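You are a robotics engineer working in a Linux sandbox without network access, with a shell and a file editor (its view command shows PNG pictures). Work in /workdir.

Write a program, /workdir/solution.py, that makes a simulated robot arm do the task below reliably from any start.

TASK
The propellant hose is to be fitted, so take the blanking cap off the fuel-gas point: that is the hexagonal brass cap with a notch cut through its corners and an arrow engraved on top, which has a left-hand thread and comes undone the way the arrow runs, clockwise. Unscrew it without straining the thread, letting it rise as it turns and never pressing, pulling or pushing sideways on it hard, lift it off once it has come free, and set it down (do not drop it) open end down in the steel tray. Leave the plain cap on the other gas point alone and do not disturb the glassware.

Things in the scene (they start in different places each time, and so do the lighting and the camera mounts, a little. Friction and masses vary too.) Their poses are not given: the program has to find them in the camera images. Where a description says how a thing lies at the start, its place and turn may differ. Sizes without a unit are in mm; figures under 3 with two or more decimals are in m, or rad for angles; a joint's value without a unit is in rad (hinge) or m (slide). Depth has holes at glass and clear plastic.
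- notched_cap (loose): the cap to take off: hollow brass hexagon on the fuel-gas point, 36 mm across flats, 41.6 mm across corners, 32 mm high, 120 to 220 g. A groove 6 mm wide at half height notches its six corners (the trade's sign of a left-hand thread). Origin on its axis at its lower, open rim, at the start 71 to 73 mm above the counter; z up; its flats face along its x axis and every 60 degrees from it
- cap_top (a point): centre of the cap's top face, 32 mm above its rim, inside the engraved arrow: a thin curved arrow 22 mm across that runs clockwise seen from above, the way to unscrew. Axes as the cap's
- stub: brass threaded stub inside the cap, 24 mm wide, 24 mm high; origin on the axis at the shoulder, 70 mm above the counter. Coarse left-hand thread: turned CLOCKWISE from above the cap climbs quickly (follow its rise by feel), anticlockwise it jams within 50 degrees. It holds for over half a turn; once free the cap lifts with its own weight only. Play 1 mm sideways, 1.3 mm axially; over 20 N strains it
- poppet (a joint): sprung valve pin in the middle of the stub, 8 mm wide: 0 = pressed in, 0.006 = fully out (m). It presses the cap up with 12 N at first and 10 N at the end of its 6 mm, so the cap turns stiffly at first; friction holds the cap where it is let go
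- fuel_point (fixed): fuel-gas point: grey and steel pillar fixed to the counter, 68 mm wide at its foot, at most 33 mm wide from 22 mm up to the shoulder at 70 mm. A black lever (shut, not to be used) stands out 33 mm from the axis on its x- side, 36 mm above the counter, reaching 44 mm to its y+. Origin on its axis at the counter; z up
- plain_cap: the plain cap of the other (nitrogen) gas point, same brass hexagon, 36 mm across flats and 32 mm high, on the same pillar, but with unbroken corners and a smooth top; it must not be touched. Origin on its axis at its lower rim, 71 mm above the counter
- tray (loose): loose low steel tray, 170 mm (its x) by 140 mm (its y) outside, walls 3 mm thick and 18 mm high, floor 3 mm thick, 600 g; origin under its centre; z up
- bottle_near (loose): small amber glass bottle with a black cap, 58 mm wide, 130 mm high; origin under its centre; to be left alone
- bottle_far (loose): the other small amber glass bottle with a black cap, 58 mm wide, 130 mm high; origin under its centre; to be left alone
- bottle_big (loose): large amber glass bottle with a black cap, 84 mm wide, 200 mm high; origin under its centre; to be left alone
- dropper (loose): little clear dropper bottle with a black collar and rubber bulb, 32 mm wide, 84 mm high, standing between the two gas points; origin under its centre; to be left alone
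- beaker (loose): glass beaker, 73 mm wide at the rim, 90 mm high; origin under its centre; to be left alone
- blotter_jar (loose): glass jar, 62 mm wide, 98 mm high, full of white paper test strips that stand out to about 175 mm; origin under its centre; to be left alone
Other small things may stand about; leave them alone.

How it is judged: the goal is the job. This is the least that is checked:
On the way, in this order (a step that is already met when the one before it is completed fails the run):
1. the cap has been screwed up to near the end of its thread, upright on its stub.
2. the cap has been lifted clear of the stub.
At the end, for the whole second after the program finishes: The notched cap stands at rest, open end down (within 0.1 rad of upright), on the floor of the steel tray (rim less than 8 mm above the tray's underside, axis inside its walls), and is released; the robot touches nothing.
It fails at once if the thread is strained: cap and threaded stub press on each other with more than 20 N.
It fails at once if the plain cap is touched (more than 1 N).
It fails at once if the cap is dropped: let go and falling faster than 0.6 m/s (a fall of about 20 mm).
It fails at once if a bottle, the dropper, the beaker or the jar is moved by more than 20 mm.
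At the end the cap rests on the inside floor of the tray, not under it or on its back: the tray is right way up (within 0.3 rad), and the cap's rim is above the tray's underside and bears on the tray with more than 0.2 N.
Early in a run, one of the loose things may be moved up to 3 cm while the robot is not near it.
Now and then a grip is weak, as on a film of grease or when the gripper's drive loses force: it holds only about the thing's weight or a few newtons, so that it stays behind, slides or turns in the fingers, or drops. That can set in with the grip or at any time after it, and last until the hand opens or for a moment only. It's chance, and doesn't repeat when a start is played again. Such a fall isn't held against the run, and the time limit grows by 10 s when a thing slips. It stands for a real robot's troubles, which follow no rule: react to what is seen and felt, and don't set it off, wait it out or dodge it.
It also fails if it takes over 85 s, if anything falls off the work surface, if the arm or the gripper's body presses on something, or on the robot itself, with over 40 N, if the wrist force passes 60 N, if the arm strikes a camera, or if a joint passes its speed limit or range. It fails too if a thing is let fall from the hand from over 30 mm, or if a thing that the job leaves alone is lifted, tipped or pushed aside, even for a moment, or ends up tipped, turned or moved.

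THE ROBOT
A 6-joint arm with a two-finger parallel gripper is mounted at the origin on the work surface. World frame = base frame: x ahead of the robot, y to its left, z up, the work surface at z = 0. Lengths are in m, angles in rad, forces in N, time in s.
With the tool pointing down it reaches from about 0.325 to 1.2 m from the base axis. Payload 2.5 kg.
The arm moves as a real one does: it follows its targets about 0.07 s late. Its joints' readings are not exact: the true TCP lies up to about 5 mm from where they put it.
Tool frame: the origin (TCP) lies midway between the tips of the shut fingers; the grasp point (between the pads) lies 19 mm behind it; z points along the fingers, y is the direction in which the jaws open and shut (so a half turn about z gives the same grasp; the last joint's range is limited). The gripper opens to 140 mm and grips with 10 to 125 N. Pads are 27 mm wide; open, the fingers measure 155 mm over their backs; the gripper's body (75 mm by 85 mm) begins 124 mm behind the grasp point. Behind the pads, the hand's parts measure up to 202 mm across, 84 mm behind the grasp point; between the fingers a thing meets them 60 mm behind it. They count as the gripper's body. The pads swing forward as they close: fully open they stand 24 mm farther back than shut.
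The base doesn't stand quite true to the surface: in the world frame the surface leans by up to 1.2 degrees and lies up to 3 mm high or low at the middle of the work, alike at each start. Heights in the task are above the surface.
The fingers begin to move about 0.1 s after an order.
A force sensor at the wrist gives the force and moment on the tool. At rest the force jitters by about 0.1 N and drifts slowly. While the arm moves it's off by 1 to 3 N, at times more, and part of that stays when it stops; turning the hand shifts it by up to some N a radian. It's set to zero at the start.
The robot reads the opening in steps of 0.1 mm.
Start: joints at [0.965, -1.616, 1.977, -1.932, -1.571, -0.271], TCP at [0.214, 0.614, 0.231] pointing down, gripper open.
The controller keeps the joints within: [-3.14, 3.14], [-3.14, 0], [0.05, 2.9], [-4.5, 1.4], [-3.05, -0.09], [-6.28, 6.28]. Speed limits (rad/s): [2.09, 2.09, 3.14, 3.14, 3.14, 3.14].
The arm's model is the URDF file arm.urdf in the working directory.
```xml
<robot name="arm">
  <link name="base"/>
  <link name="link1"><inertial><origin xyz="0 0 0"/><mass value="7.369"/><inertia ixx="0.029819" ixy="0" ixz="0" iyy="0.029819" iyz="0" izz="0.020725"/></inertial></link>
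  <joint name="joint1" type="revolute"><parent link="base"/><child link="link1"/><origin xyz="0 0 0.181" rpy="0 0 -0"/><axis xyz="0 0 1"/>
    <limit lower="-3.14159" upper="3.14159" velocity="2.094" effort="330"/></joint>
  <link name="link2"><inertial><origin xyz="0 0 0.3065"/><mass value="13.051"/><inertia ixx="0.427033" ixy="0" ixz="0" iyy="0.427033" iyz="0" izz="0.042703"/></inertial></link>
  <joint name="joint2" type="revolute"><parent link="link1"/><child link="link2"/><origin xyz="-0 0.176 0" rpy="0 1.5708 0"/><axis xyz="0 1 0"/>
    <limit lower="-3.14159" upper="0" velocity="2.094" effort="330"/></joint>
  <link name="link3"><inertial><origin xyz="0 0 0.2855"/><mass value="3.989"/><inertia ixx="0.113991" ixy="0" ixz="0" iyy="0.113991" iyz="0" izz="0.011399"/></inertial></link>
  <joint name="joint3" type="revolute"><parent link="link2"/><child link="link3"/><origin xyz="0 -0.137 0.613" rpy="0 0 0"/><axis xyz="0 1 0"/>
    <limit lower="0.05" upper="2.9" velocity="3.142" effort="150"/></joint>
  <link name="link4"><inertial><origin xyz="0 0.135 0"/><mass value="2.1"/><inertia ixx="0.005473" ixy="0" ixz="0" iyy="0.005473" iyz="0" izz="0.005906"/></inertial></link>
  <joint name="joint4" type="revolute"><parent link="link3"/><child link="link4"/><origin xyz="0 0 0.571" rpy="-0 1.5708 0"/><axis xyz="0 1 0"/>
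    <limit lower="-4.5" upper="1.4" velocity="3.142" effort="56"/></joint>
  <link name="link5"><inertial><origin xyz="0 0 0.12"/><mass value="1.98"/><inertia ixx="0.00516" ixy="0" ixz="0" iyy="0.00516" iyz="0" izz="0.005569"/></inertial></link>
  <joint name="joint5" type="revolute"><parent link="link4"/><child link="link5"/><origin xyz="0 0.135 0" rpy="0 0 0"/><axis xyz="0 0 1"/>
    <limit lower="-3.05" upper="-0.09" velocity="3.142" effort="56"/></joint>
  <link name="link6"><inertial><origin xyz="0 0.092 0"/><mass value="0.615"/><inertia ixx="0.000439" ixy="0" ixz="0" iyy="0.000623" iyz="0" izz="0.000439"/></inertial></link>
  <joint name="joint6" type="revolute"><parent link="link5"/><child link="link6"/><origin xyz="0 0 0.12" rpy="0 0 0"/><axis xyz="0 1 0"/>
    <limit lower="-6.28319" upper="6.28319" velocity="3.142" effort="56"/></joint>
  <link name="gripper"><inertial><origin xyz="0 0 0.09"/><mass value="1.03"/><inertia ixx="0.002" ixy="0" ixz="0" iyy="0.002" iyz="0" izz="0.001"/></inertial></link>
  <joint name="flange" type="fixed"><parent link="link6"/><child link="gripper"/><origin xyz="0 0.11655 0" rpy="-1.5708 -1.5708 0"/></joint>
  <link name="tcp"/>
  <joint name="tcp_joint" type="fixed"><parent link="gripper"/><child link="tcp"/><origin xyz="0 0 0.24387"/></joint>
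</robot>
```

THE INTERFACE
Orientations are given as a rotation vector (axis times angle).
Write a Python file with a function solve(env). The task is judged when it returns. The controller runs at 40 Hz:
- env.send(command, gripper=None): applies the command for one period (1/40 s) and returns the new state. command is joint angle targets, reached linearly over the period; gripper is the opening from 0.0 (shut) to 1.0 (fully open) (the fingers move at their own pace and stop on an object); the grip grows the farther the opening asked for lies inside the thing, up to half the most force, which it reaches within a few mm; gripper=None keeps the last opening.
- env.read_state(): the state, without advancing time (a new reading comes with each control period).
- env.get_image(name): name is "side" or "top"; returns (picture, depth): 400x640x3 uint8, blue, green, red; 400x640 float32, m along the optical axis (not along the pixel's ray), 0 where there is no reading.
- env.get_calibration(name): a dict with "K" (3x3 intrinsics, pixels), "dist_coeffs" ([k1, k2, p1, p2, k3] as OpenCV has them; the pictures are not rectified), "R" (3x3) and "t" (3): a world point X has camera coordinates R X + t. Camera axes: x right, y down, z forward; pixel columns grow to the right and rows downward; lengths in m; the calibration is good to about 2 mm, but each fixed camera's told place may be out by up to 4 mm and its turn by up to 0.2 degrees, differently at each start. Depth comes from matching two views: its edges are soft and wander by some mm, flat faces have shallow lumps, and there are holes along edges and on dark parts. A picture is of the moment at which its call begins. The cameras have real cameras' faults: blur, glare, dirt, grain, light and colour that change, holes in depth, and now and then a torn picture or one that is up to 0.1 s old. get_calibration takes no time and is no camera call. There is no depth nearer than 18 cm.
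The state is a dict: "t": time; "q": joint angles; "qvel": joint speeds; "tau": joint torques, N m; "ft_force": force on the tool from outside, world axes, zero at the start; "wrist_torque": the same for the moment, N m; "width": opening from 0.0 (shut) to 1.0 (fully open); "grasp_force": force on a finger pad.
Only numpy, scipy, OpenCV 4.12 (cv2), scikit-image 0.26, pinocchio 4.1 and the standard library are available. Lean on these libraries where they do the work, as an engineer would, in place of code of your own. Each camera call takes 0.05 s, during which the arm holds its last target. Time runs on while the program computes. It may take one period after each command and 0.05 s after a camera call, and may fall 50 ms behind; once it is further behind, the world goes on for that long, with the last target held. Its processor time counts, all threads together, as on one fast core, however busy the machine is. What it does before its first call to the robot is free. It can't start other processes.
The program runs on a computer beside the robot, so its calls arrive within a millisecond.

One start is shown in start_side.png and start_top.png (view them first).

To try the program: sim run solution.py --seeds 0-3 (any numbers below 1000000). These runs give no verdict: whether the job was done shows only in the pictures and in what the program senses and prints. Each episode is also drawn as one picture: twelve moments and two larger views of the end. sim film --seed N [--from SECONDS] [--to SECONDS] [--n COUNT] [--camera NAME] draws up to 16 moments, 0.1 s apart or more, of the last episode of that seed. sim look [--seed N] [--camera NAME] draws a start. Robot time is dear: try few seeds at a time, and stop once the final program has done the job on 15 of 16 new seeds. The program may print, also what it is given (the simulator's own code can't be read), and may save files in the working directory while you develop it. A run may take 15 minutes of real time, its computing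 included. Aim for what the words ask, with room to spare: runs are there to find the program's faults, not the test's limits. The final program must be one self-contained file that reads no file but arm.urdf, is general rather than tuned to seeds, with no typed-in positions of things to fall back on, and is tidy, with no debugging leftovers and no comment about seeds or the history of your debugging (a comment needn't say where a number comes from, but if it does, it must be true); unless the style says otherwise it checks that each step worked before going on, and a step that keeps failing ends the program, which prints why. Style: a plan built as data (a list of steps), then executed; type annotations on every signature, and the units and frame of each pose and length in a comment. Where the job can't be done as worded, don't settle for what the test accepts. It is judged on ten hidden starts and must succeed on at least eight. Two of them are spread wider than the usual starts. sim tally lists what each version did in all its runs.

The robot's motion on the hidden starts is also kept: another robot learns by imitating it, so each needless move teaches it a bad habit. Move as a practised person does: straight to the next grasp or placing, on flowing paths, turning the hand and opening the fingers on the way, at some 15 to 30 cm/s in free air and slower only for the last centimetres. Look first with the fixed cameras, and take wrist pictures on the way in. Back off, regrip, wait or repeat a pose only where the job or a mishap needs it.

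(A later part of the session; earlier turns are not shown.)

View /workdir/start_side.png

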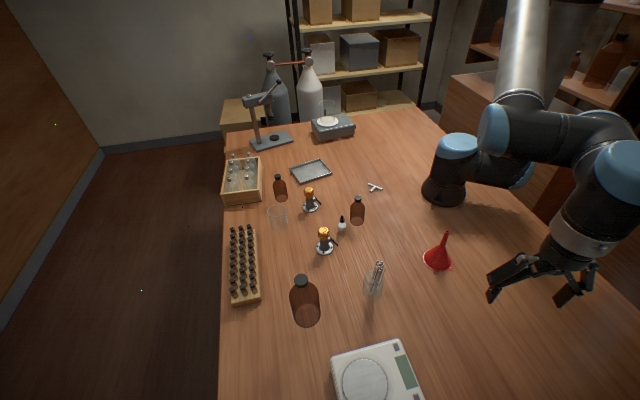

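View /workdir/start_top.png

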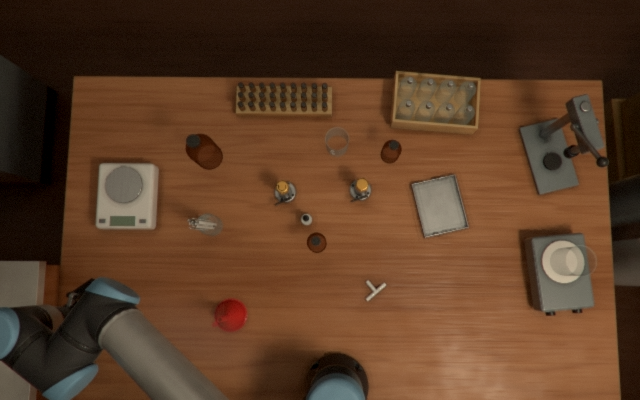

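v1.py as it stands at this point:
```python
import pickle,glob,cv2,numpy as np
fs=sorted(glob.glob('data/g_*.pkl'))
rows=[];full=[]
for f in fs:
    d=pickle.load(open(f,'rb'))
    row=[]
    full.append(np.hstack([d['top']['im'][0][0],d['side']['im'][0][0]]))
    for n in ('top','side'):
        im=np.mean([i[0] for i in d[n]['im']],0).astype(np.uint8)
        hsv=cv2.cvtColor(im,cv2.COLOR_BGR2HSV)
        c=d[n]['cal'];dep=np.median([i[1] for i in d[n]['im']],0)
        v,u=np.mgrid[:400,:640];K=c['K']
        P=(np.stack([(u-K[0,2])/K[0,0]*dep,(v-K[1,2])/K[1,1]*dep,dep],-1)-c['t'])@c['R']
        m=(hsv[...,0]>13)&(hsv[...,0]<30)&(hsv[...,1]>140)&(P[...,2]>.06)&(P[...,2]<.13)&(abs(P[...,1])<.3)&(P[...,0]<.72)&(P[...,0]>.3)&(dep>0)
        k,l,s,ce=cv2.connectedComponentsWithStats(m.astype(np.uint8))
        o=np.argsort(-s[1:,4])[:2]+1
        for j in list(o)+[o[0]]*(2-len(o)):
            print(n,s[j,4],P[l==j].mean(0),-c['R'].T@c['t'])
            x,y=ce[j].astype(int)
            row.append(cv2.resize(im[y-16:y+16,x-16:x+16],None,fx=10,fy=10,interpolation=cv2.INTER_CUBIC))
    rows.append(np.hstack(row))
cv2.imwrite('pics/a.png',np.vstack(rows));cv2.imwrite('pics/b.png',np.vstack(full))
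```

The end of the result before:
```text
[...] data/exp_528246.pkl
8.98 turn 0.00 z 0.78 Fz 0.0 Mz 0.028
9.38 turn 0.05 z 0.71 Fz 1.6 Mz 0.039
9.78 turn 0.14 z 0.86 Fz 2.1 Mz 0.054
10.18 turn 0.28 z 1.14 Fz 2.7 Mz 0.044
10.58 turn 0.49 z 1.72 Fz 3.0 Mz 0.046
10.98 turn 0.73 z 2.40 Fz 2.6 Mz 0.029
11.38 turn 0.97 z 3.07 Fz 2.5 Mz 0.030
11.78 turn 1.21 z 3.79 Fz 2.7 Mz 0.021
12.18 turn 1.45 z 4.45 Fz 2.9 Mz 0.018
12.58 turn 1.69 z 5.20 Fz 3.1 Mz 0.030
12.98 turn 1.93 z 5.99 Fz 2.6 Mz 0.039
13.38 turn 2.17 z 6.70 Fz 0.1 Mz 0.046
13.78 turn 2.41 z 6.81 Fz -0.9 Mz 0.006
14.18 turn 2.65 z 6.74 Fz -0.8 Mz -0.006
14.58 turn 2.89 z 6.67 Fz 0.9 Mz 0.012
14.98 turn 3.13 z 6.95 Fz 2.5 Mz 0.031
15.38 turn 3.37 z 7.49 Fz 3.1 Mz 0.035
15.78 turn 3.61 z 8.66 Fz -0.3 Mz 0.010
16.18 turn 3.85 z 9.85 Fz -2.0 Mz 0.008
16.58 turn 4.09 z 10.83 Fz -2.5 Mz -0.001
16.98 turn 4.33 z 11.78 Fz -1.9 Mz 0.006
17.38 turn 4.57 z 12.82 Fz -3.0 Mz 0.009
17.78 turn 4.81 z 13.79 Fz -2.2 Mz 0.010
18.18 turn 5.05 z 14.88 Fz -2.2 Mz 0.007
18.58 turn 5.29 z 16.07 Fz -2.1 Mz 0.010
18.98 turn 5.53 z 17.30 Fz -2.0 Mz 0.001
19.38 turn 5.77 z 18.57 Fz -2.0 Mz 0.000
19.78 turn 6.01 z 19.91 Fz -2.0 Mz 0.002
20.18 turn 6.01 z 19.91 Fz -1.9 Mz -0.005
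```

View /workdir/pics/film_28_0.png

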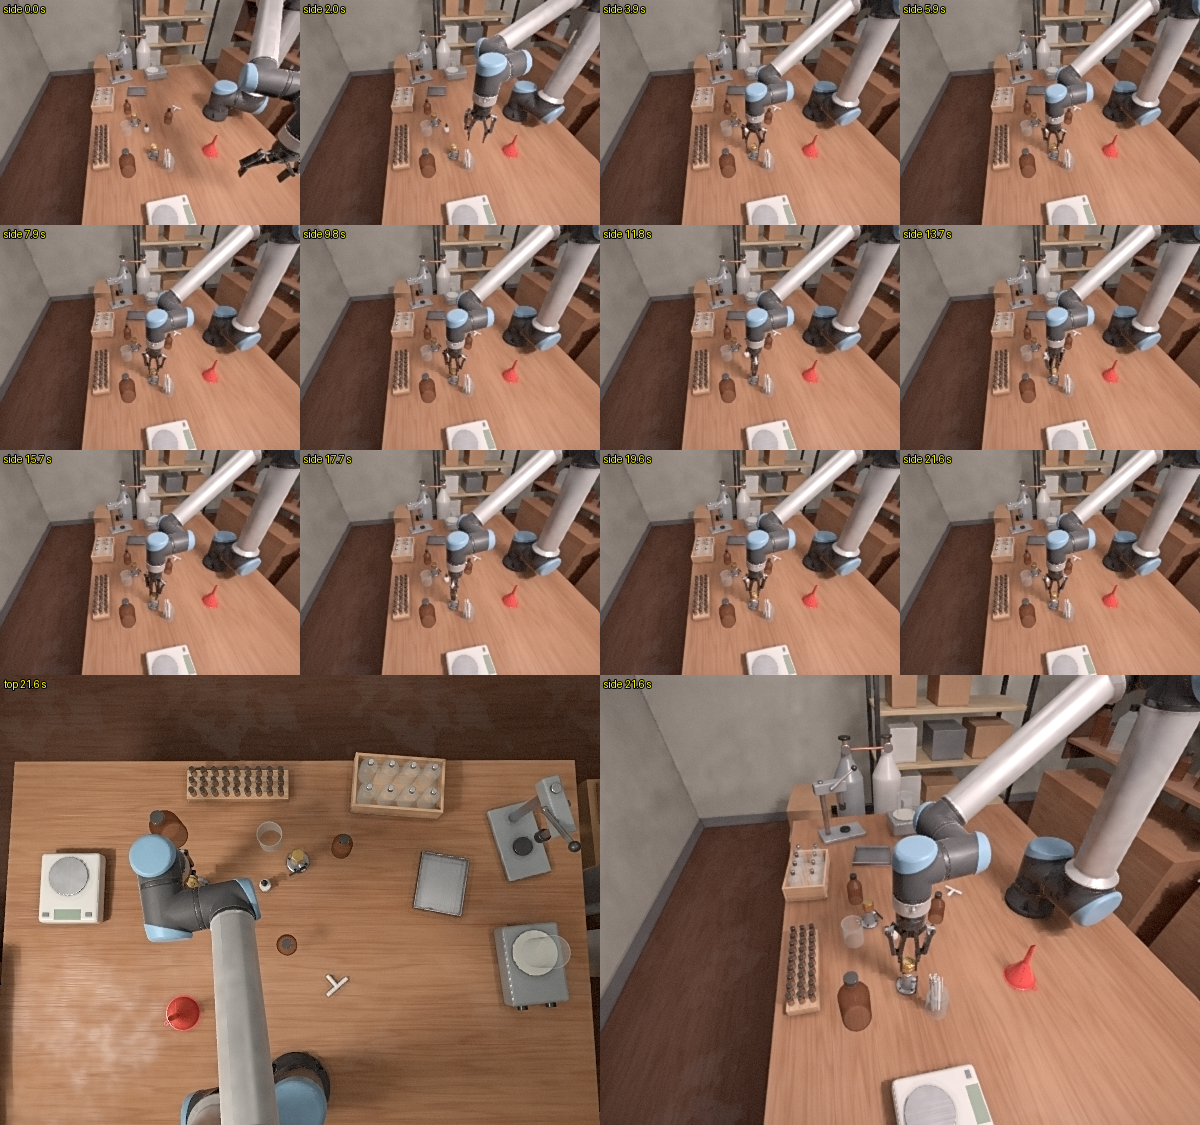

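```bash
cd /workdir; cat > solution.py <<'E'
"""Unscrew the notched cap from the fuel-gas point and stand it in the steel tray.

Units: m, rad, N, N m, s. Positions are in the counter frame unless a comment says otherwise:
x and y as in the world (base) frame, z the height above the counter, whose plane is fitted to
the depth images. Yaws turn about the counter's normal, anticlockwise seen from above, from +x.
"""
from dataclasses import dataclass, field
from itertools import product
from typing import Any, Callable, Iterator, Optional

import cv2
import numpy as np
import pinocchio as pin
from scipy import ndimage

Array = np.ndarray

DT = 1 / 40  # s, control period
UP = np.array([0.0, 0.0, 1.0])
SIXTH = np.pi / 3  # rad, from one flat of the cap to the next

# Things; lengths in m, heights above the counter.
CAP_HEIGHT = 0.032
CAP_RIM = 0.072  # height of the rim of a cap that is screwed on
CAP_TOP = CAP_RIM + CAP_HEIGHT
ARROW_TO_FLAT = np.radians(3)  # rad, from the arrow's head to the nearest flat's normal
TRAY_HALF = np.array([0.085, 0.070])  # along the tray's own x and y
TRAY_FLOOR = 0.003
LEAD = 0.00275  # m/rad, rise to expect; the force loop makes up the difference
THREAD_RISE = 0.010  # about how far the cap climbs before it is free

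# Hand; lengths in m.
STROKE = 0.140
OPEN = 0.062  # opening that passes over the cap in spite of camera and arm errors
SQUEEZE = 0.028  # opening asked for to hold the cap
TCP_OVER_RIM = 0.007  # height of the TCP above the rim of the held cap
SENSOR_LEVER = 0.345  # from the wrist sensor down to the middle of the cap, along the tool
FIRM = 20.0  # N, least pad force of a sound grip
CLEAR_OF_STUB = 0.145  # TCP height at which even a cap that has slid in the fingers is off

# Motion.
SPEED = 0.28  # m/s in free air
ACCELERATION = 0.6  # m/s^2
SPIN = 1.3  # rad/s while unscrewing
GIVE = 0.0011  # (m/s)/N, how readily the hand yields to a force


class Mishap(Exception):
    """A step did not work. `remedy` names the plan to go on with, if there is one."""

    def __init__(self, why: str, remedy: Optional[str] = None) -> None:
        super().__init__(why)
        self.remedy = remedy


def turn2(angle: float) -> Array:
    """Matrix that turns a vector in the plane by `angle` (rad)."""
    return np.array([[np.cos(angle), -np.sin(angle)], [np.sin(angle), np.cos(angle)]])


def grid(half: float, cell: float) -> Array:
    """Square grid of xy offsets (m) about zero; rows run along x, columns along y."""
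    ticks = np.arange(-round(half / cell), round(half / cell) + 1) * cell
    return np.stack(np.meshgrid(ticks, ticks, indexing="ij"), axis=-1)


def length(vectors: Array) -> Array:
    return np.linalg.norm(vectors, axis=-1)


# ---------------------------------------------------------------------------------------------
# Seeing
# ---------------------------------------------------------------------------------------------

class Camera:
    """A fixed camera, with the counter's plane as its own depth shows it."""

    def __init__(self, env: Any, name: str) -> None:
        self.env, self.name = env, name
        cal = env.get_calibration(name)
        self.K, self.R, self.t, self.dist = (np.asarray(cal[k], float) for k in ("K", "R", "t", "dist_coeffs"))
        self.place = -self.R.T @ self.t  # m, world frame
        pixels = np.mgrid[:640, :400].T.astype(np.float32)
        flat = cv2.undistortPoints(pixels.reshape(-1, 1, 2), self.K, self.dist).reshape(400, 640, 2)
        self.rays = (np.dstack([flat, np.ones((400, 640))]) @ self.R).astype(np.float32)  # world axes
        self.plane: Optional[Array] = None  # counter's world z = plane . (x, y, 1), m

    def look(self, frames: int) -> "View":
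        """Take pictures and merge them; with enough of them, each pixel's extremes are left out."""
        pictures, depths = map(np.array, zip(*(self.env.get_image(self.name) for _ in range(frames))))
        colour = pictures.sum(0, dtype=np.float32)
        if frames > 3:
            colour = (colour - pictures.min(0) - pictures.max(0)) / (frames - 2)
        else:
            colour /= frames
        readings = (depths > 0).sum(0, dtype=np.float32)
        valid = readings > frames / 2
        points = self.rays * (depths.sum(0) / np.maximum(readings, 1))[..., None] + self.place.astype(np.float32)
        if self.plane is None:
            self.plane = fit_counter(points[::3, ::3][valid[::3, ::3]])
        points[..., 2] -= points[..., 0] * self.plane[0] + points[..., 1] * self.plane[1] + self.plane[2]
        points[~valid] = np.nan
        return View(self, colour, points)

    def pixels(self, xy: Array, height: float) -> Array:
        """Where counter-frame points (m) fall in the picture (column, row)."""
        z = xy @ self.plane[:2] + self.plane[2] + height
        local = np.dstack([xy, z]) @ self.R.T + self.t
        flat = local[..., :2] / local[..., 2:]
        r2 = (flat ** 2).sum(-1, keepdims=True)
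        flat *= 1 + r2 * (self.dist[0] + r2 * (self.dist[1] + r2 * self.dist[4]))
        return (flat * self.K[[0, 1], [0, 1]] + self.K[:2, 2]).astype(np.float32)


@dataclass
class View:
    camera: Camera
    colour: Array  # blue, green, red
    points: Array  # per pixel, m, counter frame; NaN where there is no depth

    def plan_view(self, xy: Array, height: float) -> Array:
        """The colours that a level grid of counter-frame points (m) would have."""
        return cv2.remap(self.colour, self.camera.pixels(xy, height), None, cv2.INTER_LANCZOS4)


def fit_counter(points: Array) -> Array:
    """Plane (a, b, c), z = a x + b y + c, of the counter among world-frame points (m)."""
    points = points[(np.abs(points[:, 2]) < 0.03) & (length(points[:, :2]) < 0.9)]
    basis = np.c_[points[:, :2], np.ones(len(points))]
    keep = np.ones(len(points), bool)
    for tolerance in (0.010, 0.005, 0.004, 0.004):
        plane = np.linalg.lstsq(basis[keep], points[keep, 2], rcond=None)[0]
        keep = np.abs(basis @ plane - points[:, 2]) < tolerance
    return plane


def tint(colour: Array) -> Array:
    """A colour's shares of blue, green and red, whatever its brightness."""
    return colour / (colour.sum(-1, keepdims=True) + 10)


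def brass_tops(view: View, low: float, high: float) -> list[Array]:
    """Centres (m, counter frame) of cap-sized yellow patches between two heights, yellowest first."""
    blue, green, red = np.moveaxis(view.colour, -1, 0)
    yellow = (np.minimum(green, red) - blue) / (red + 10)
    height = view.points[..., 2]
    labels, _ = ndimage.label((height > low) & (height < high))
    found = []
    for label, box in enumerate(ndimage.find_objects(labels), 1):
        patch = labels[box] == label
        if not 30 < patch.sum() < 300:
            continue
        centre, hue = np.median(view.points[box][patch], axis=0), np.median(yellow[box][patch])
        centre[:2] = view.points[box][patch][:, :2].mean(0)
        if hue > 0.18 and 0.3 < length(centre[:2]) < 1.0:
            found.append((hue, centre.astype(float)))
    return [centre for _, centre in sorted(found, key=lambda item: -item[0])]


class ArrowMatcher:
    """Finds the engraved arrow, a thin dark arc with a heavier head, on a cap's top face."""

    CELL = 0.0005  # m
    RADIUS = 0.011  # m, of the arc
    SWEEP = np.radians(218)  # rad, anticlockwise from the head to the tail
    SEARCH = 0.009  # m, each way about the first guess
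    SURE = 0.62  # least score of a real arrow

    def __init__(self) -> None:
        xy = grid(0.014, self.CELL)
        self.face = length(xy) < 0.0138
        xy = xy[self.face]
        self.angles = np.radians(np.arange(0, 360, 3))
        shapes = []
        for angle in self.angles:
            local = xy @ turn2(angle)
            along = (np.arctan2(local[:, 1], local[:, 0]) + 0.4) % (2 * np.pi) - 0.4
            arc = np.exp(-0.5 * ((length(local) - self.RADIUS) / 0.0014) ** 2)
            arc *= np.interp(along, [-0.3, 0.0, self.SWEEP - 0.15, self.SWEEP + 0.15], [0, 1, 1, 0])
            shape = arc + 1.2 * np.exp(-0.5 * (length(local - [self.RADIUS, 0]) / 0.002) ** 2)
            shapes.append((shape - shape.mean()) / shape.std() / len(shape))
        self.shapes = np.array(shapes, np.float32).T

    def windows(self, image: Array) -> Array:
        return np.lib.stride_tricks.sliding_window_view(image, self.face.shape)[:, :, self.face]

    def correlate(self, image: Array) -> Array:
        windows = self.windows(image)
        return windows @ self.shapes / np.sqrt(windows.var(-1, keepdims=True) + 0.01 ** 2)

    def match(self, view: View, guess: Array, height: float) -> tuple[float, Array, float]:
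        """Score (1 is perfect), the cap's axis (xy, m) and the yaw of one flat's normal (rad)."""
        colour = view.plan_view(guess[:2] + grid(0.014 + self.SEARCH, self.CELL), height)
        light = np.log(np.maximum(colour[..., 1] + colour[..., 2], 0) + 10)
        lines = cv2.morphologyEx(light, cv2.MORPH_BLACKHAT, cv2.getStructuringElement(cv2.MORPH_ELLIPSE, (17, 17)))
        # The cap's own outline looks like an arc too, but only a true arrow has brass all round it.
        shares, middle = tint(colour), len(colour) // 2
        brass = np.median(shares[middle - 14:middle + 15, middle - 14:middle + 15], axis=(0, 1))
        foreign = np.clip(length(shares - brass) / 0.04 - 1, 0, 1)
        scores = (self.correlate(-light) + self.correlate(lines)) / 2
        scores -= 2 * self.windows(foreign).mean(-1, keepdims=True)
        row, column, k = np.unravel_index(scores.argmax(), scores.shape)
        axis = guess[:2] + grid(self.SEARCH, self.CELL)[row, column]
        return float(scores.max()), axis, float(self.angles[k] + ARROW_TO_FLAT)


def axis_from_side(view: View, guess: Array, top: float) -> Optional[Array]:
    """Axis (xy, m) of the cap near `guess` whose top is at height `top`, from the side camera's depth."""
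    points = view.points.reshape(-1, 3)
    points = points[(points[:, 2] > top - 0.029) & (points[:, 2] < top + 0.008)]
    points = points[length(points[:, :2] - guess) < 0.035]
    if len(points) < 30:
        return None
    away = guess - view.camera.place[:2]
    axis = points[:, :2].mean(0) + 0.006 * away / length(away)  # only the near side is seen
    return axis if length(axis - guess) < 0.016 else None


def match_tray(views: list[View], around: Array, reach: float, yaws: Array, cell: float) -> tuple[float, Array, float]:
    """Best low grey rectangle on the brown counter within `reach` (m) of `around` (xy, m).

    Returns a score (1 is perfect), its centre (xy, m) and its yaw (rad). What is hidden counts for nothing.
    """
    size = 0.128  # m, half the side of the template
    xy = around + grid(reach + size, cell)
    evidence = np.zeros(xy.shape[:2], np.float32)
    for view in views:
        pixels = view.camera.pixels(xy, 0.012)
        shares = tint(cv2.remap(view.colour, pixels, None, cv2.INTER_LINEAR))
        height = cv2.remap(view.points[..., 2].copy(), pixels, None, cv2.INTER_NEAREST, borderValue=np.nan)
        low = np.abs(height) < 0.014
        warmth = shares[..., 2] - shares[..., 0]
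        if low.sum() > 100:
            evidence += np.clip(2 - 4 * warmth / np.percentile(warmth[low], 70), -1, 1) * low / len(views)
    scores = []
    for yaw in yaws:
        outside = (np.abs(grid(size, cell) @ turn2(yaw)) - TRAY_HALF).max(-1)
        floor, border = outside < 0, (outside > 0) & (outside < 0.02)
        template = (floor / floor.sum() - border / border.sum()) / 2
        scores.append(cv2.matchTemplate(evidence, template.astype(np.float32), cv2.TM_CCORR))
    scores = np.array(scores)
    k, row, column = np.unravel_index(scores.argmax(), scores.shape)
    return float(scores.max()), around + (np.array([row, column]) - scores.shape[1] // 2) * cell, float(yaws[k])


def standing_things(view: View) -> Array:
    """Points (m, counter frame) on the tops of whatever stands on the counter, the robot left out."""
    points = view.points.reshape(-1, 3)
    points = points[(points[:, 2] > 0.05) & (points[:, 2] < 0.215)]
    points = points[length(points[:, :2]) > 0.2]
    points = points[np.argsort(-points[:, 2])]
    cells = np.round(points[:, :2] / 0.012).astype(int) @ [1000, 1]
    return points[np.unique(cells, return_index=True)[1]].astype(float)


# ---------------------------------------------------------------------------------------------
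# Moving
# ---------------------------------------------------------------------------------------------

class Arm:
    """The arm, commanded by the TCP's position (m, counter frame) and yaw (rad), fingers down."""

    def __init__(self, env: Any) -> None:
        self.env = env
        self.model = pin.buildModelFromUrdf("arm.urdf")
        self.data = self.model.createData()
        self.tcp = self.model.getFrameId("tcp")
        self.state = env.read_state()
        self.q = np.array(self.state["q"])
        self.opening = STROKE  # m, as asked for
        self.plane = np.zeros(3)  # counter's world z = plane . (x, y, 1), m
        pose = self.forward(self.q)
        self.position = pose.translation.copy()
        self.yaw = float(np.arctan2(pose.rotation[1, 0], pose.rotation[0, 0]))
        self.lean = np.zeros(3)  # rotation vector (rad, world axes) from straight down to the counter's normal
        self.velocity = np.zeros(3)  # m/s, as commanded
        self.wrenches: list[Array] = []  # force (N) and moment (N m) readings, world axes
        self.zero = np.zeros(6)

    def forward(self, q: Array) -> pin.SE3:
        """The TCP's pose in the world frame."""
        pin.framesForwardKinematics(self.model, self.data, q)
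        return self.data.oMf[self.tcp]

    def adopt_counter(self, plane: Array) -> None:
        self.position[2] += (self.plane - plane) @ [*self.position[:2], 1]
        self.plane = plane

    def joints_for(self, position: Array, yaw: float) -> Array:
        """Inverse kinematics by Newton's method from the last command."""
        target = position + UP * (self.plane @ [*position[:2], 1])
        rotation = pin.exp3(self.lean) @ pin.exp3(yaw * UP) @ np.diag([1.0, -1.0, -1.0])
        q = self.q.copy()
        for _ in range(3):
            pose = self.forward(q)
            error = np.r_[target - pose.translation, pin.log3(rotation @ pose.rotation.T)]
            jacobian = pin.computeFrameJacobian(self.model, self.data, q, self.tcp, pin.LOCAL_WORLD_ALIGNED)
            q += np.linalg.solve(jacobian, error)
        return q

    def go(self, position: Array, yaw: float) -> None:
        """Command a pose for one period."""
        self.lean += 0.05 * (np.array([self.plane[1], -self.plane[0], 0.0]) - self.lean)
        q = self.joints_for(position, yaw)
        if (np.any(np.abs(q - self.q) > 0.9 * DT * self.model.velocityLimit)
                or np.any(q < self.model.lowerPositionLimit) or np.any(q > self.model.upperPositionLimit)):
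            raise Mishap("the move is beyond the joints' speed or range")
        self.velocity = (position - self.position) / DT
        self.q, self.position, self.yaw = q, np.array(position), yaw
        self.state = self.env.send(q, self.opening / STROKE)
        self.wrenches.append(np.r_[self.state["ft_force"], self.state["wrist_torque"]])

    def drift(self, velocity: Array, spin: float = 0.0) -> None:
        """Move at a velocity (m/s) and a yaw rate (rad/s) for one period."""
        self.go(self.position + velocity * DT, self.yaw + spin * DT)

    def tare(self, samples: int) -> None:
        self.zero = np.mean(self.wrenches[-samples:], axis=0)

    def force(self, samples: int = 1) -> Array:
        """Force on the fingertips (N, world axes). Sideways, the moment gives it far more steadily."""
        wrench = np.mean(self.wrenches[-samples:], axis=0) - self.zero
        return np.array([-wrench[4] / SENSOR_LEVER, wrench[3] / SENSOR_LEVER, wrench[2]])

    def twist(self) -> float:
        """Moment on the tool about the vertical, N m."""
        return float(self.wrenches[-1][5] - self.zero[5])

    def width(self) -> float:
        """Gap between the pads, m."""
        return self.state["width"] * STROKE

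    def is_empty(self) -> bool:
        return self.width() < SQUEEZE + 0.003

    def is_firm(self) -> bool:
        return self.state["grasp_force"] > FIRM and not self.is_empty()

    def wrist_room(self, xy: Array) -> float:
        """How far (rad) the last joint could turn the hand clockwise, at this yaw, over `xy` (m)."""
        swing = np.arctan2(xy[1], xy[0]) - np.arctan2(self.position[1], self.position[0])
        return float(self.model.upperPositionLimit[5] - 0.2 - self.q[5] - swing)


def arch(start: Array, goal: Array, heights: tuple[float, float], straight: tuple[float, float]) -> Array:
    """Path (m, counter frame) up from `start`, across and down to `goal`, with rounded corners.

    The corners lie at `heights`; at the two ends the path is upright below the heights `straight`.
    """
    first, second = np.r_[start[:2], heights[0]], np.r_[goal[:2], heights[1]]
    leave = np.r_[start[:2], max(start[2], min(straight[0], heights[0]))]
    enter = np.r_[goal[:2], max(goal[2], min(straight[1], heights[1]))]
    span = max(float(length(second - first)), 1e-6)
    legs = [min(0.5, 2 * rise / span) * (second - first) for rise in (first[2] - leave[2], second[2] - enter[2])]
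    u = np.linspace(0, 1, 25)[:, None]
    path = np.vstack([start,
                      (1 - u) ** 2 * leave + 2 * u * (1 - u) * first + u ** 2 * (first + legs[0]),
                      (1 - u) ** 2 * (second - legs[1]) + 2 * u * (1 - u) * second + u ** 2 * enter,
                      goal])
    return path[np.r_[True, length(np.diff(path, axis=0)) > 1e-7]]


def resample(path: Array, step: float) -> Array:
    """The same path with its points about `step` (m) apart."""
    along = np.r_[0, np.cumsum(length(np.diff(path, axis=0)))]
    marks = np.linspace(0, along[-1], max(3, int(along[-1] / step) + 1))
    return np.column_stack([np.interp(marks, along, path[:, k]) for k in range(3)])


def plan_path(start: Array, goal: Array, things: Array, hang: float, straight: tuple[float, float]) -> Array:
    """The lowest arch that keeps the hand, and what hangs `hang` (m) below the TCP, off `things`."""
    ends = np.minimum(length(things[:, :2] - start[:2]), length(things[:, :2] - goal[:2]))
    between = length(things[:, :2] - start[:2]) + length(things[:, :2] - goal[:2]) < length((goal - start)[:2]) + 0.26
    things, ends = things[between & (ends > 0.035)], ends[between & (ends > 0.035)]

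    def is_clear(path: Array) -> bool:
        path = resample(path, 0.012)
        travelling = np.minimum(length(path[:, :2] - start[:2]), length(path[:, :2] - goal[:2])) > 0.04
        if np.any(path[travelling, 2] - hang < 0.105):  # the beaker doesn't show in depth
            return False
        overlap = things[:, 2] - path[:, 2:]  # m by which a thing's top is above the TCP
        berth = np.interp(overlap, [0.0, 0.08], [0.075, 0.11])  # the hand widens upward; glass is wider than its cap
        near = length(things[:, :2] - path[:, None, :2]) < np.minimum(berth, ends - 0.008)
        return not np.any(near & (overlap > -hang - 0.02))

    rises = np.arange(0, 0.25, 0.02)
    lowest = (start[2] if start[2] > straight[0] + 0.03 else straight[0] + 0.025, straight[1] + 0.04)
    for first, second in sorted(product(rises, rises), key=lambda pair: pair[0] ** 2 + pair[1] ** 2):
        path = arch(start, goal, (lowest[0] + first, lowest[1] + second), straight)
        if is_clear(path):
            return path
    raise Mishap("there is no clear way for the hand")


def follow(arm: Arm, path: Array, yaw: float, arrival: list[tuple[float, float]], end_speed: float = 0.0) -> Iterator[float]:
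    """Fly along a path (m, counter frame), turning to `yaw` (rad); yields the distance left (m) each period.

    `arrival` lists speed limits (m/s) by distance from the end (m).
    """
    path = resample(path, 0.001)
    steps = np.diff(path, axis=0)
    step = float(length(steps).mean())
    left = step * np.arange(len(path))[::-1]
    heading = ndimage.gaussian_filter1d(steps / step, 4, axis=0, mode="nearest")
    curvature = length(np.diff(heading, axis=0, prepend=heading[:1], append=heading[-1:])) / step
    speed = np.minimum(np.interp(left, *zip(*arrival)), np.sqrt(2 * ACCELERATION / (curvature + 1e-6)))
    turn = yaw - arm.yaw
    speed = np.minimum(speed, max(left[0], 0.005) / max(abs(turn), 1e-3))  # leave the wrist time to turn
    speed[0], speed[-1] = min(speed[0], length(arm.velocity)), end_speed
    for order in (speed, speed[::-1]):
        for i in range(1, len(order)):
            order[i] = min(order[i], np.sqrt(order[i - 1] ** 2 + 2 * ACCELERATION * step))
    times = np.r_[0, np.cumsum(2 * step / (speed[1:] + speed[:-1]))]
    ticks = np.arange(1, int(times[-1] / DT) + 2) * DT
    first_yaw = arm.yaw
    for tick in ticks:
        i = min(int(np.searchsorted(times, tick)), len(times) - 1)
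        elapsed, lasts = min(tick, times[-1]) - times[i - 1], times[i] - times[i - 1]
        share = elapsed * (speed[i - 1] + (speed[i] - speed[i - 1]) * elapsed / lasts / 2) / step
        progress = min(1.0, tick / (0.8 * times[-1] + DT))
        arm.go(path[i - 1] + share * steps[i - 1], first_yaw + turn * progress ** 2 * (3 - 2 * progress))
        yield left[i - 1] - share * step


# ---------------------------------------------------------------------------------------------
# The steps
# ---------------------------------------------------------------------------------------------

@dataclass
class Job:
    """The robot and what it knows of the scene; positions in m, counter frame."""
    arm: Arm
    top: Camera
    side: Camera
    arrows: ArrowMatcher
    rim: Array = field(default_factory=lambda: np.zeros(3))  # centre of the cap's lower rim
    flat: float = 0.0  # rad, yaw of the normal of one of the cap's flats
    turned: float = 0.0  # rad, how far the cap has been unscrewed
    on_stub: bool = True
    stub: Array = field(default_factory=lambda: np.zeros(2))  # xy
    plain: Array = field(default_factory=lambda: np.zeros(2))  # xy of the cap to leave alone
    tray: Array = field(default_factory=lambda: np.zeros(2))  # xy of its centre
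    tray_yaw: float = 0.0  # rad
    things: Array = field(default_factory=lambda: np.zeros((0, 3)))  # tops of obstacles


def survey(job: Job) -> None:
    """Find the counter, the cap with the arrow, the tray and the obstacles."""
    top, side = job.top.look(5), job.side.look(2)
    job.arm.adopt_counter((job.top.plane + job.side.plane) / 2)
    caps = sorted((job.arrows.match(top, centre, CAP_TOP) for centre in brass_tops(top, 0.090, 0.115)[:3]),
                  key=lambda cap: -cap[0])
    if not caps or caps[0][0] < ArrowMatcher.SURE:
        raise Mishap("no cap shows the arrow clearly", "start")
    if len(caps) > 1 and caps[0][0] - caps[1][0] < 0.08:
        raise Mishap("the two caps can't be told apart", "start")
    _, axis, job.flat = caps[0]
    second_opinion = axis_from_side(side, axis, CAP_TOP)
    job.stub = axis if second_opinion is None else (axis + second_opinion) / 2
    job.rim = np.r_[job.stub, CAP_RIM]

    _, rough, yaw = match_tray([top, side], np.array([0.55, 0.0]), 0.6, np.radians(np.arange(0, 180, 15)), 0.008)
    score, job.tray, job.tray_yaw = match_tray([top, side], rough, 0.016, yaw + np.radians(np.arange(-10, 11, 5)), 0.004)
    if score < 0.5:
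        raise Mishap("the tray is not to be seen", "start")
    job.things = standing_things(top)


def grasp_yaw(job: Job) -> float:
    """The yaw (rad) nearest the hand's that puts the pads on two flats and leaves room to unscrew."""
    arm = job.arm
    yaws = arm.yaw + (job.flat + np.pi / 2 - arm.yaw) % SIXTH + SIXTH * np.arange(-3, 7)
    needed = max(2.5, 5.8 - job.turned) if job.on_stub else 0.5
    yaws = yaws[arm.wrist_room(job.rim[:2]) + yaws - arm.yaw > needed]
    return float(yaws[np.argmin(np.abs(yaws - arm.yaw))])


def reach(job: Job) -> None:
    """Bring the open fingers down round the cap."""
    arm = job.arm
    goal = job.rim + TCP_OVER_RIM * UP
    if length((goal - arm.position)[:2]) < 0.01:
        path = np.array([arm.position, goal + 0.0005 * UP, goal])
    else:
        path = plan_path(arm.position, goal, job.things, 0.0, (0.0, job.rim[2] + CAP_HEIGHT + 0.012))
    arm.opening = OPEN
    for left in follow(arm, path, grasp_yaw(job), [(0.0, 0.04), (0.03, 0.06), (0.10, SPEED)]):
        if left > 0.04:
            arm.tare(8)
        elif arm.force(2)[2] > 6:
            raise Mishap("a finger came down on something", "search")


def grip(job: Job) -> None:
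    """Close on the cap, letting it draw the hand on to its axis and square with its flats."""
    arm = job.arm
    for _ in range(7):  # the arm comes to rest while the fingers close in
        arm.opening = max(0.054, arm.opening - 0.0012)
        arm.drift(np.zeros(3))
    arm.tare(3)
    for _ in range(int(6 / DT)):
        force, twist = arm.force(), arm.twist()
        jaw = turn2(arm.yaw)[:, 1]  # the direction in which the pads move
        across = float(force[:2] @ jaw)
        pinched = arm.state["grasp_force"] > abs(across) + 4
        load = max(length(force) / 5, abs(twist) / 0.25)
        closing = 0.016 * np.clip(1.5 - load, 0.1, 1.0)  # m/s
        velocity = GIVE * force
        if abs(across) > 0.7 and not pinched:  # one pad touches: keep it still as the other comes in
            velocity[:2] += 0.35 * closing * np.sign(across) * jaw
        arm.opening = max(SQUEEZE, arm.opening - closing * DT)
        arm.drift(velocity, 1.5 * (twist - np.clip(twist, -0.1, 0.1)))
        if arm.opening == SQUEEZE:
            break
    if arm.width() < 0.033 or arm.width() > 0.043:
        raise Mishap("the fingers did not close on the cap", "search")
    job.rim, job.flat = arm.position - TCP_OVER_RIM * UP, arm.yaw + np.pi / 2
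    if job.on_stub:
        job.stub = arm.position[:2].copy()
    if not arm.is_firm():
        raise Mishap("the grip is weak", "regrip")


def unscrew(job: Job) -> None:
    """Turn clockwise, following the cap by feel, until a light pull draws it up off the thread."""
    arm = job.arm
    first_height = arm.position[2]
    axis = np.zeros(2)  # m, from the TCP to the thread's axis, in axes that turn with the hand
    spin = 0.0  # rad/s, clockwise
    drawing = 0.0  # m/s, upward speed that builds up while nothing holds the cap back
    for _ in range(int(15 / DT)):
        force, hand = arm.force(), turn2(arm.yaw)
        if not arm.is_firm():
            raise Mishap("the grip gave way on the thread", "regrip")
        if length(force) > 14:
            raise Mishap("the cap binds", "regrip")
        # Lean lightly on the poppet while it presses the cap into the thread; then pull lightly.
        wanted = np.interp(job.turned, [2.0, 2.8], [1.5, -4.8])  # N on the tool, upward
        pull = -arm.force(3)[2]
        if job.turned > np.pi and pull < 3.3:
            drawing = min(0.03, drawing + (0.012 + 2 * drawing) * DT)
        else:
            drawing *= 0.8 if pull < 5 else 0.0
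        strain = max(length(force[:2]), abs(force[2] - wanted) - 2)
        pace = SPIN * np.clip(1.6 - strain / 3.5, 0.1, 1.0) * np.clip(1.3 - drawing / 0.008, 0.0, 1.0)
        spin += np.clip(pace - spin, -4 * DT, 1.6 * DT)
        if arm.wrist_room(arm.position[:2]) < 0:
            raise Mishap("the wrist is at the end of its turn", "regrip")

        # To turn about the thread's axis the TCP must circle it; sideways force tells where the axis lies.
        sideways = hand.T @ force[:2]
        axis += 0.0016 * np.array([sideways[1], -sideways[0]]) * spin * DT
        circling = hand @ np.array([-axis[1], axis[0]]) * spin
        climb = LEAD * spin + GIVE * (force[2] - wanted) + drawing
        arm.drift(np.r_[GIVE * force[:2] + circling, climb], -spin)

        job.turned += spin * DT
        job.flat = arm.yaw + np.pi / 2
        if drawing < 0.004:
            job.stub = arm.position[:2] + hand @ axis
            job.rim = np.r_[job.stub, min(job.rim[2] + LEAD * spin * DT, CAP_RIM + THREAD_RISE + 0.004)]
        if drawing > 0.015 and spin == 0 and arm.position[2] > max(job.rim[2] + TCP_OVER_RIM + 0.010, first_height):
            return
    raise Mishap("the cap does not come free", "regrip")


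def check_tray(job: Job) -> None:
    """Look at the tray again, as it may have been moved."""
    views = [job.top.look(1), job.side.look(1)]
    yaws = job.tray_yaw + np.radians([-10, 0, 10])
    score, centre, yaw = match_tray(views, job.tray, 0.04, yaws, 0.004)
    if score > 0.3:
        job.tray, job.tray_yaw = centre, yaw


def carry(job: Job) -> None:
    """Lift the cap straight up until it is clear, and take it to just above the tray's floor."""
    arm = job.arm
    start = arm.position.copy()
    goal = np.r_[job.tray, TRAY_FLOOR + TCP_OVER_RIM + 0.006]
    clear = CLEAR_OF_STUB if job.on_stub else 0.07
    path = plan_path(start, goal, job.things, CAP_HEIGHT - TCP_OVER_RIM, (clear, 0.055))
    weight = 0.0  # N, upward reading just before the last stretch
    for left in follow(arm, path, arm.yaw, [(0.0, 0.02), (0.025, 0.04), (0.11, SPEED)], end_speed=0.015):
        over_start = length((arm.position - start)[:2]) < 0.002
        if arm.is_empty():
            raise Mishap("the cap slipped out", "regrip" if over_start and arm.position[2] < clear else "search")
        if left > 0.03:
            weight = arm.force(8)[2]
            if over_start and arm.force(2)[2] < -9:
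                raise Mishap("the cap is still caught", "regrip")
        elif arm.force(2)[2] - weight > 3.5:
            break
    job.on_stub = False
    arm.zero[2] += weight


def set_down(job: Job) -> None:
    """Lower the cap until the tray's floor bears it."""
    arm = job.arm
    while arm.force(2)[2] < 2.5:
        if arm.is_empty():
            raise Mishap("the cap slipped out", "search")
        if arm.position[2] < TRAY_FLOOR + TCP_OVER_RIM - 0.012:
            raise Mishap("the tray's floor was not felt", "search")
        arm.drift(-0.013 * UP)
    job.rim = np.r_[arm.position[:2], TRAY_FLOOR]


def let_go(job: Job) -> None:
    """Open the fingers, easing any force as they part."""
    arm = job.arm
    for _ in range(int(1.5 / DT)):
        arm.opening = min(OPEN, max(arm.opening, arm.width() - 0.002) + 0.06 * DT)
        arm.drift(GIVE * np.clip(arm.force() - 1.5 * UP * (arm.state["grasp_force"] > 3), -10, 10))
        if arm.width() > 0.048 and arm.state["grasp_force"] < 2:
            return
    raise Mishap("the fingers do not open")


def withdraw(job: Job) -> None:
    """Raise the hand straight up off the cap."""
    arm = job.arm
    for _ in follow(arm, np.array([arm.position, arm.position + 0.08 * UP]), arm.yaw, [(0.0, SPEED)]):
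        pass


@dataclass(frozen=True)
class Step:
    name: str
    run: Callable[[Job], None]


DELIVER = [Step("check the tray", check_tray), Step("carry", carry), Step("set down", set_down),
           Step("let go", let_go), Step("withdraw", withdraw)]
TAKE_OFF = [Step("reach", reach), Step("grip", grip), Step("unscrew", unscrew)]
PLANS = {
    "start": [Step("survey", survey), *TAKE_OFF, *DELIVER],
    "regrip": [Step("let go", let_go), *TAKE_OFF, *DELIVER],
}
TRIES = 4  # failures of one step that end the program


def solve(env: Any) -> None:
    cv2.setNumThreads(1)
    arrows = ArrowMatcher()
    top, side = Camera(env, "top"), Camera(env, "side")
    job = Job(Arm(env), top, side, arrows)
    plan, failures = list(PLANS["start"]), []
    while plan:
        step = plan.pop(0)
        try:
            step.run(job)
        except Mishap as mishap:
            failures.append(step.name)
            if mishap.remedy not in PLANS or failures.count(step.name) >= TRIES:
                print(f"Giving up at '{step.name}': {mishap}.")
                return
            print(f"At '{step.name}': {mishap}; going on with '{mishap.remedy}'.")
            plan = list(PLANS[mishap.remedy])
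    print("The notched cap stands in the tray.")
E
cat > off.py <<'E'
import pickle,glob,time,numpy as np,solution as S
class E:
    def __init__(s,d): s.d=d;s.i=0
    def get_calibration(s,n): return s.d[n]['cal']
    def get_image(s,n): s.i+=1;im=s.d[n]['im'];return im[s.i%len(im)]
    def read_state(s): return dict(q=np.array([0.965, -1.616, 1.977, -1.932, -1.571, -0.271]))
A=S.ArrowMatcher()
for f in sorted(glob.glob('data/g_*.pkl')):
    e=E(pickle.load(open(f,'rb')));t0=time.process_time();j=S.Job(S.Arm(e),S.Camera(e,'top'),S.Camera(e,'side'),A);t1=time.process_time()
    try: S.survey(j)
    except S.Mishap as m: print('MISHAP',m)
    t2=time.process_time();v=j.top.look(5)
    sc=[round(A.match(v,c,S.CAP_TOP)[0],2) for c in S.brass_tops(v,.09,.115)]
    t3=time.process_time()
    try:
        p=S.plan_path(j.arm.position,j.rim+[0,0,.007],j.things,0,(0,.116));p2=S.plan_path(j.rim+[0,0,.03],np.r_[j.tray,.016],j.things,.025,(.145,.055))
    except Exception as m: print(m);continue
    print(f[7:13],sc,j.rim.round(4),round(np.degrees(j.flat)),j.tray.round(3),round(np.degrees(j.tray_yaw)),'t %.2f %.2f %.2f'%(t1-t0,t2-t1,time.process_time()-t3),p[:,2].max().round(3),p2[:,2].max().round(3))
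E
OMP_NUM_THREADS=1 OPENBLAS_NUM_THREADS=1 python3 off.py
```

```text
179921 [0.46, 0.8, -0.26] [ 0.4488 -0.0648  0.072 ] 66 [ 0.57  -0.356] -10 t 0.19 0.64 0.01 0.229 0.189
179921 [0.54, 0.83, -0.13] [0.493  0.2702 0.072 ] 30 [ 0.514 -0.212] 20 t 0.30 0.87 0.00 0.232 0.169
179921 [0.54, 0.87, -0.09] [0.5648 0.285  0.072 ] 36 [ 0.574 -0.408] 170 t 0.09 0.66 0.01 0.232 0.169
179921 [0.43, 0.78] [ 0.5723 -0.1289  0.072 ] 90 [ 0.494 -0.448] 165 t 0.11 0.63 0.01 0.227 0.168
504470 [0.35, 0.8] [0.627  0.0746 0.072 ] 36 [ 0.49  -0.208] 165 t 0.13 0.67 0.01 0.229 0.189
504658 [0.42, 0.8] [ 0.595  -0.0042  0.072 ] 84 [ 0.626 -0.344] 170 t 0.10 0.55 0.01 0.23 0.168
505235 [0.5, 0.75] [0.4528 0.0305 0.072 ] 36 [ 0.41  -0.212] 15 t 0.10 0.67 0.01 0.23 0.165
509514 [0.44, 0.84] [0.5292 0.1059 0.072 ] 21 [ 0.462 -0.364] 0 t 0.12 0.55 0.01 0.227 0.169
513687 [0.49, 0.79] [0.5363 0.3312 0.072 ] 27 [ 0.642 -0.236] -5 t 0.12 0.72 0.02 0.241 0.185
513827 [0.51, 0.81] [ 0.6352 -0.137   0.072 ] 54 [ 0.41  -0.344] 10 t 0.12 0.66 0.01 0.228 0.189
514275 [0.26, 0.8, -0.18] [0.6051 0.1755 0.072 ] 42 [ 0.574 -0.208] 0 t 0.12 0.89 0.01 0.232 0.168
517923 [0.89, 0.5] [ 0.5513 -0.0926  0.072 ] 48 [ 0.514 -0.232] -5 t 0.12 0.64 0.01 0.245 0.17
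523052 [0.39, 0.8] [ 0.523  -0.0866  0.072 ] 72 [ 0.482 -0.26 ] -5 t 0.13 0.69 0.01 0.228 0.17
523090 [0.79, 0.46] [0.5755 0.0812 0.072 ] 33 [ 0.47  -0.352] 0 t 0.11 0.67 0.01 0.231 0.168
524598 [0.43, 0.83] [0.5049 0.0596 0.072 ] 39 [ 0.526 -0.288] 20 t 0.10 0.84 0.01 0.226 0.191
524909 [0.5, 0.78] [0.4948 0.1709 0.072 ] 69 [ 0.406 -0.268] 170 t 0.13 0.79 0.01 0.231 0.184
525209 [0.47, 0.7] [0.597  0.1777 0.072 ] 24 [ 0.378 -0.432] 5 t 0.09 0.50 0.01 0.228 0.186
527182 [0.37, 0.84] [ 0.5618 -0.061   0.072 ] 27 [ 0.586 -0.22 ] 0 t 0.11 0.58 0.01 0.228 0.17
530689 [0.81, 0.48, 0.17] [0.6481 0.0785 0.072 ] 24 [ 0.558 -0.208] 20 t 0.11 0.59 0.00 0.232 0.189
531757 [0.78, 0.48] [0.5876 0.2196 0.072 ] 45 [ 0.57  -0.312] 160 t 0.08 0.44 0.01 0.229 0.169
534345 [0.59, 0.8] [ 0.5868 -0.0777  0.072 ] 63 [ 0.494 -0.228] -10 t 0.12 0.64 0.01 0.23 0.17
535378 [0.42, 0.75] [ 0.4109 -0.1417  0.072 ] 27 [ 0.53 -0.3 ] 0 t 0.13 0.61 0.01 0.231 0.164
536715 [0.51, 0.86] [ 0.5228 -0.195   0.072 ] 39 [ 0.466 -0.364] 5 t 0.11 0.78 0.01 0.232 0.17
540240 [0.4, 0.74] [0.5983 0.1646 0.072 ] 81 [ 0.402 -0.276] 160 t 0.13 0.81 0.01 0.227 0.169
```

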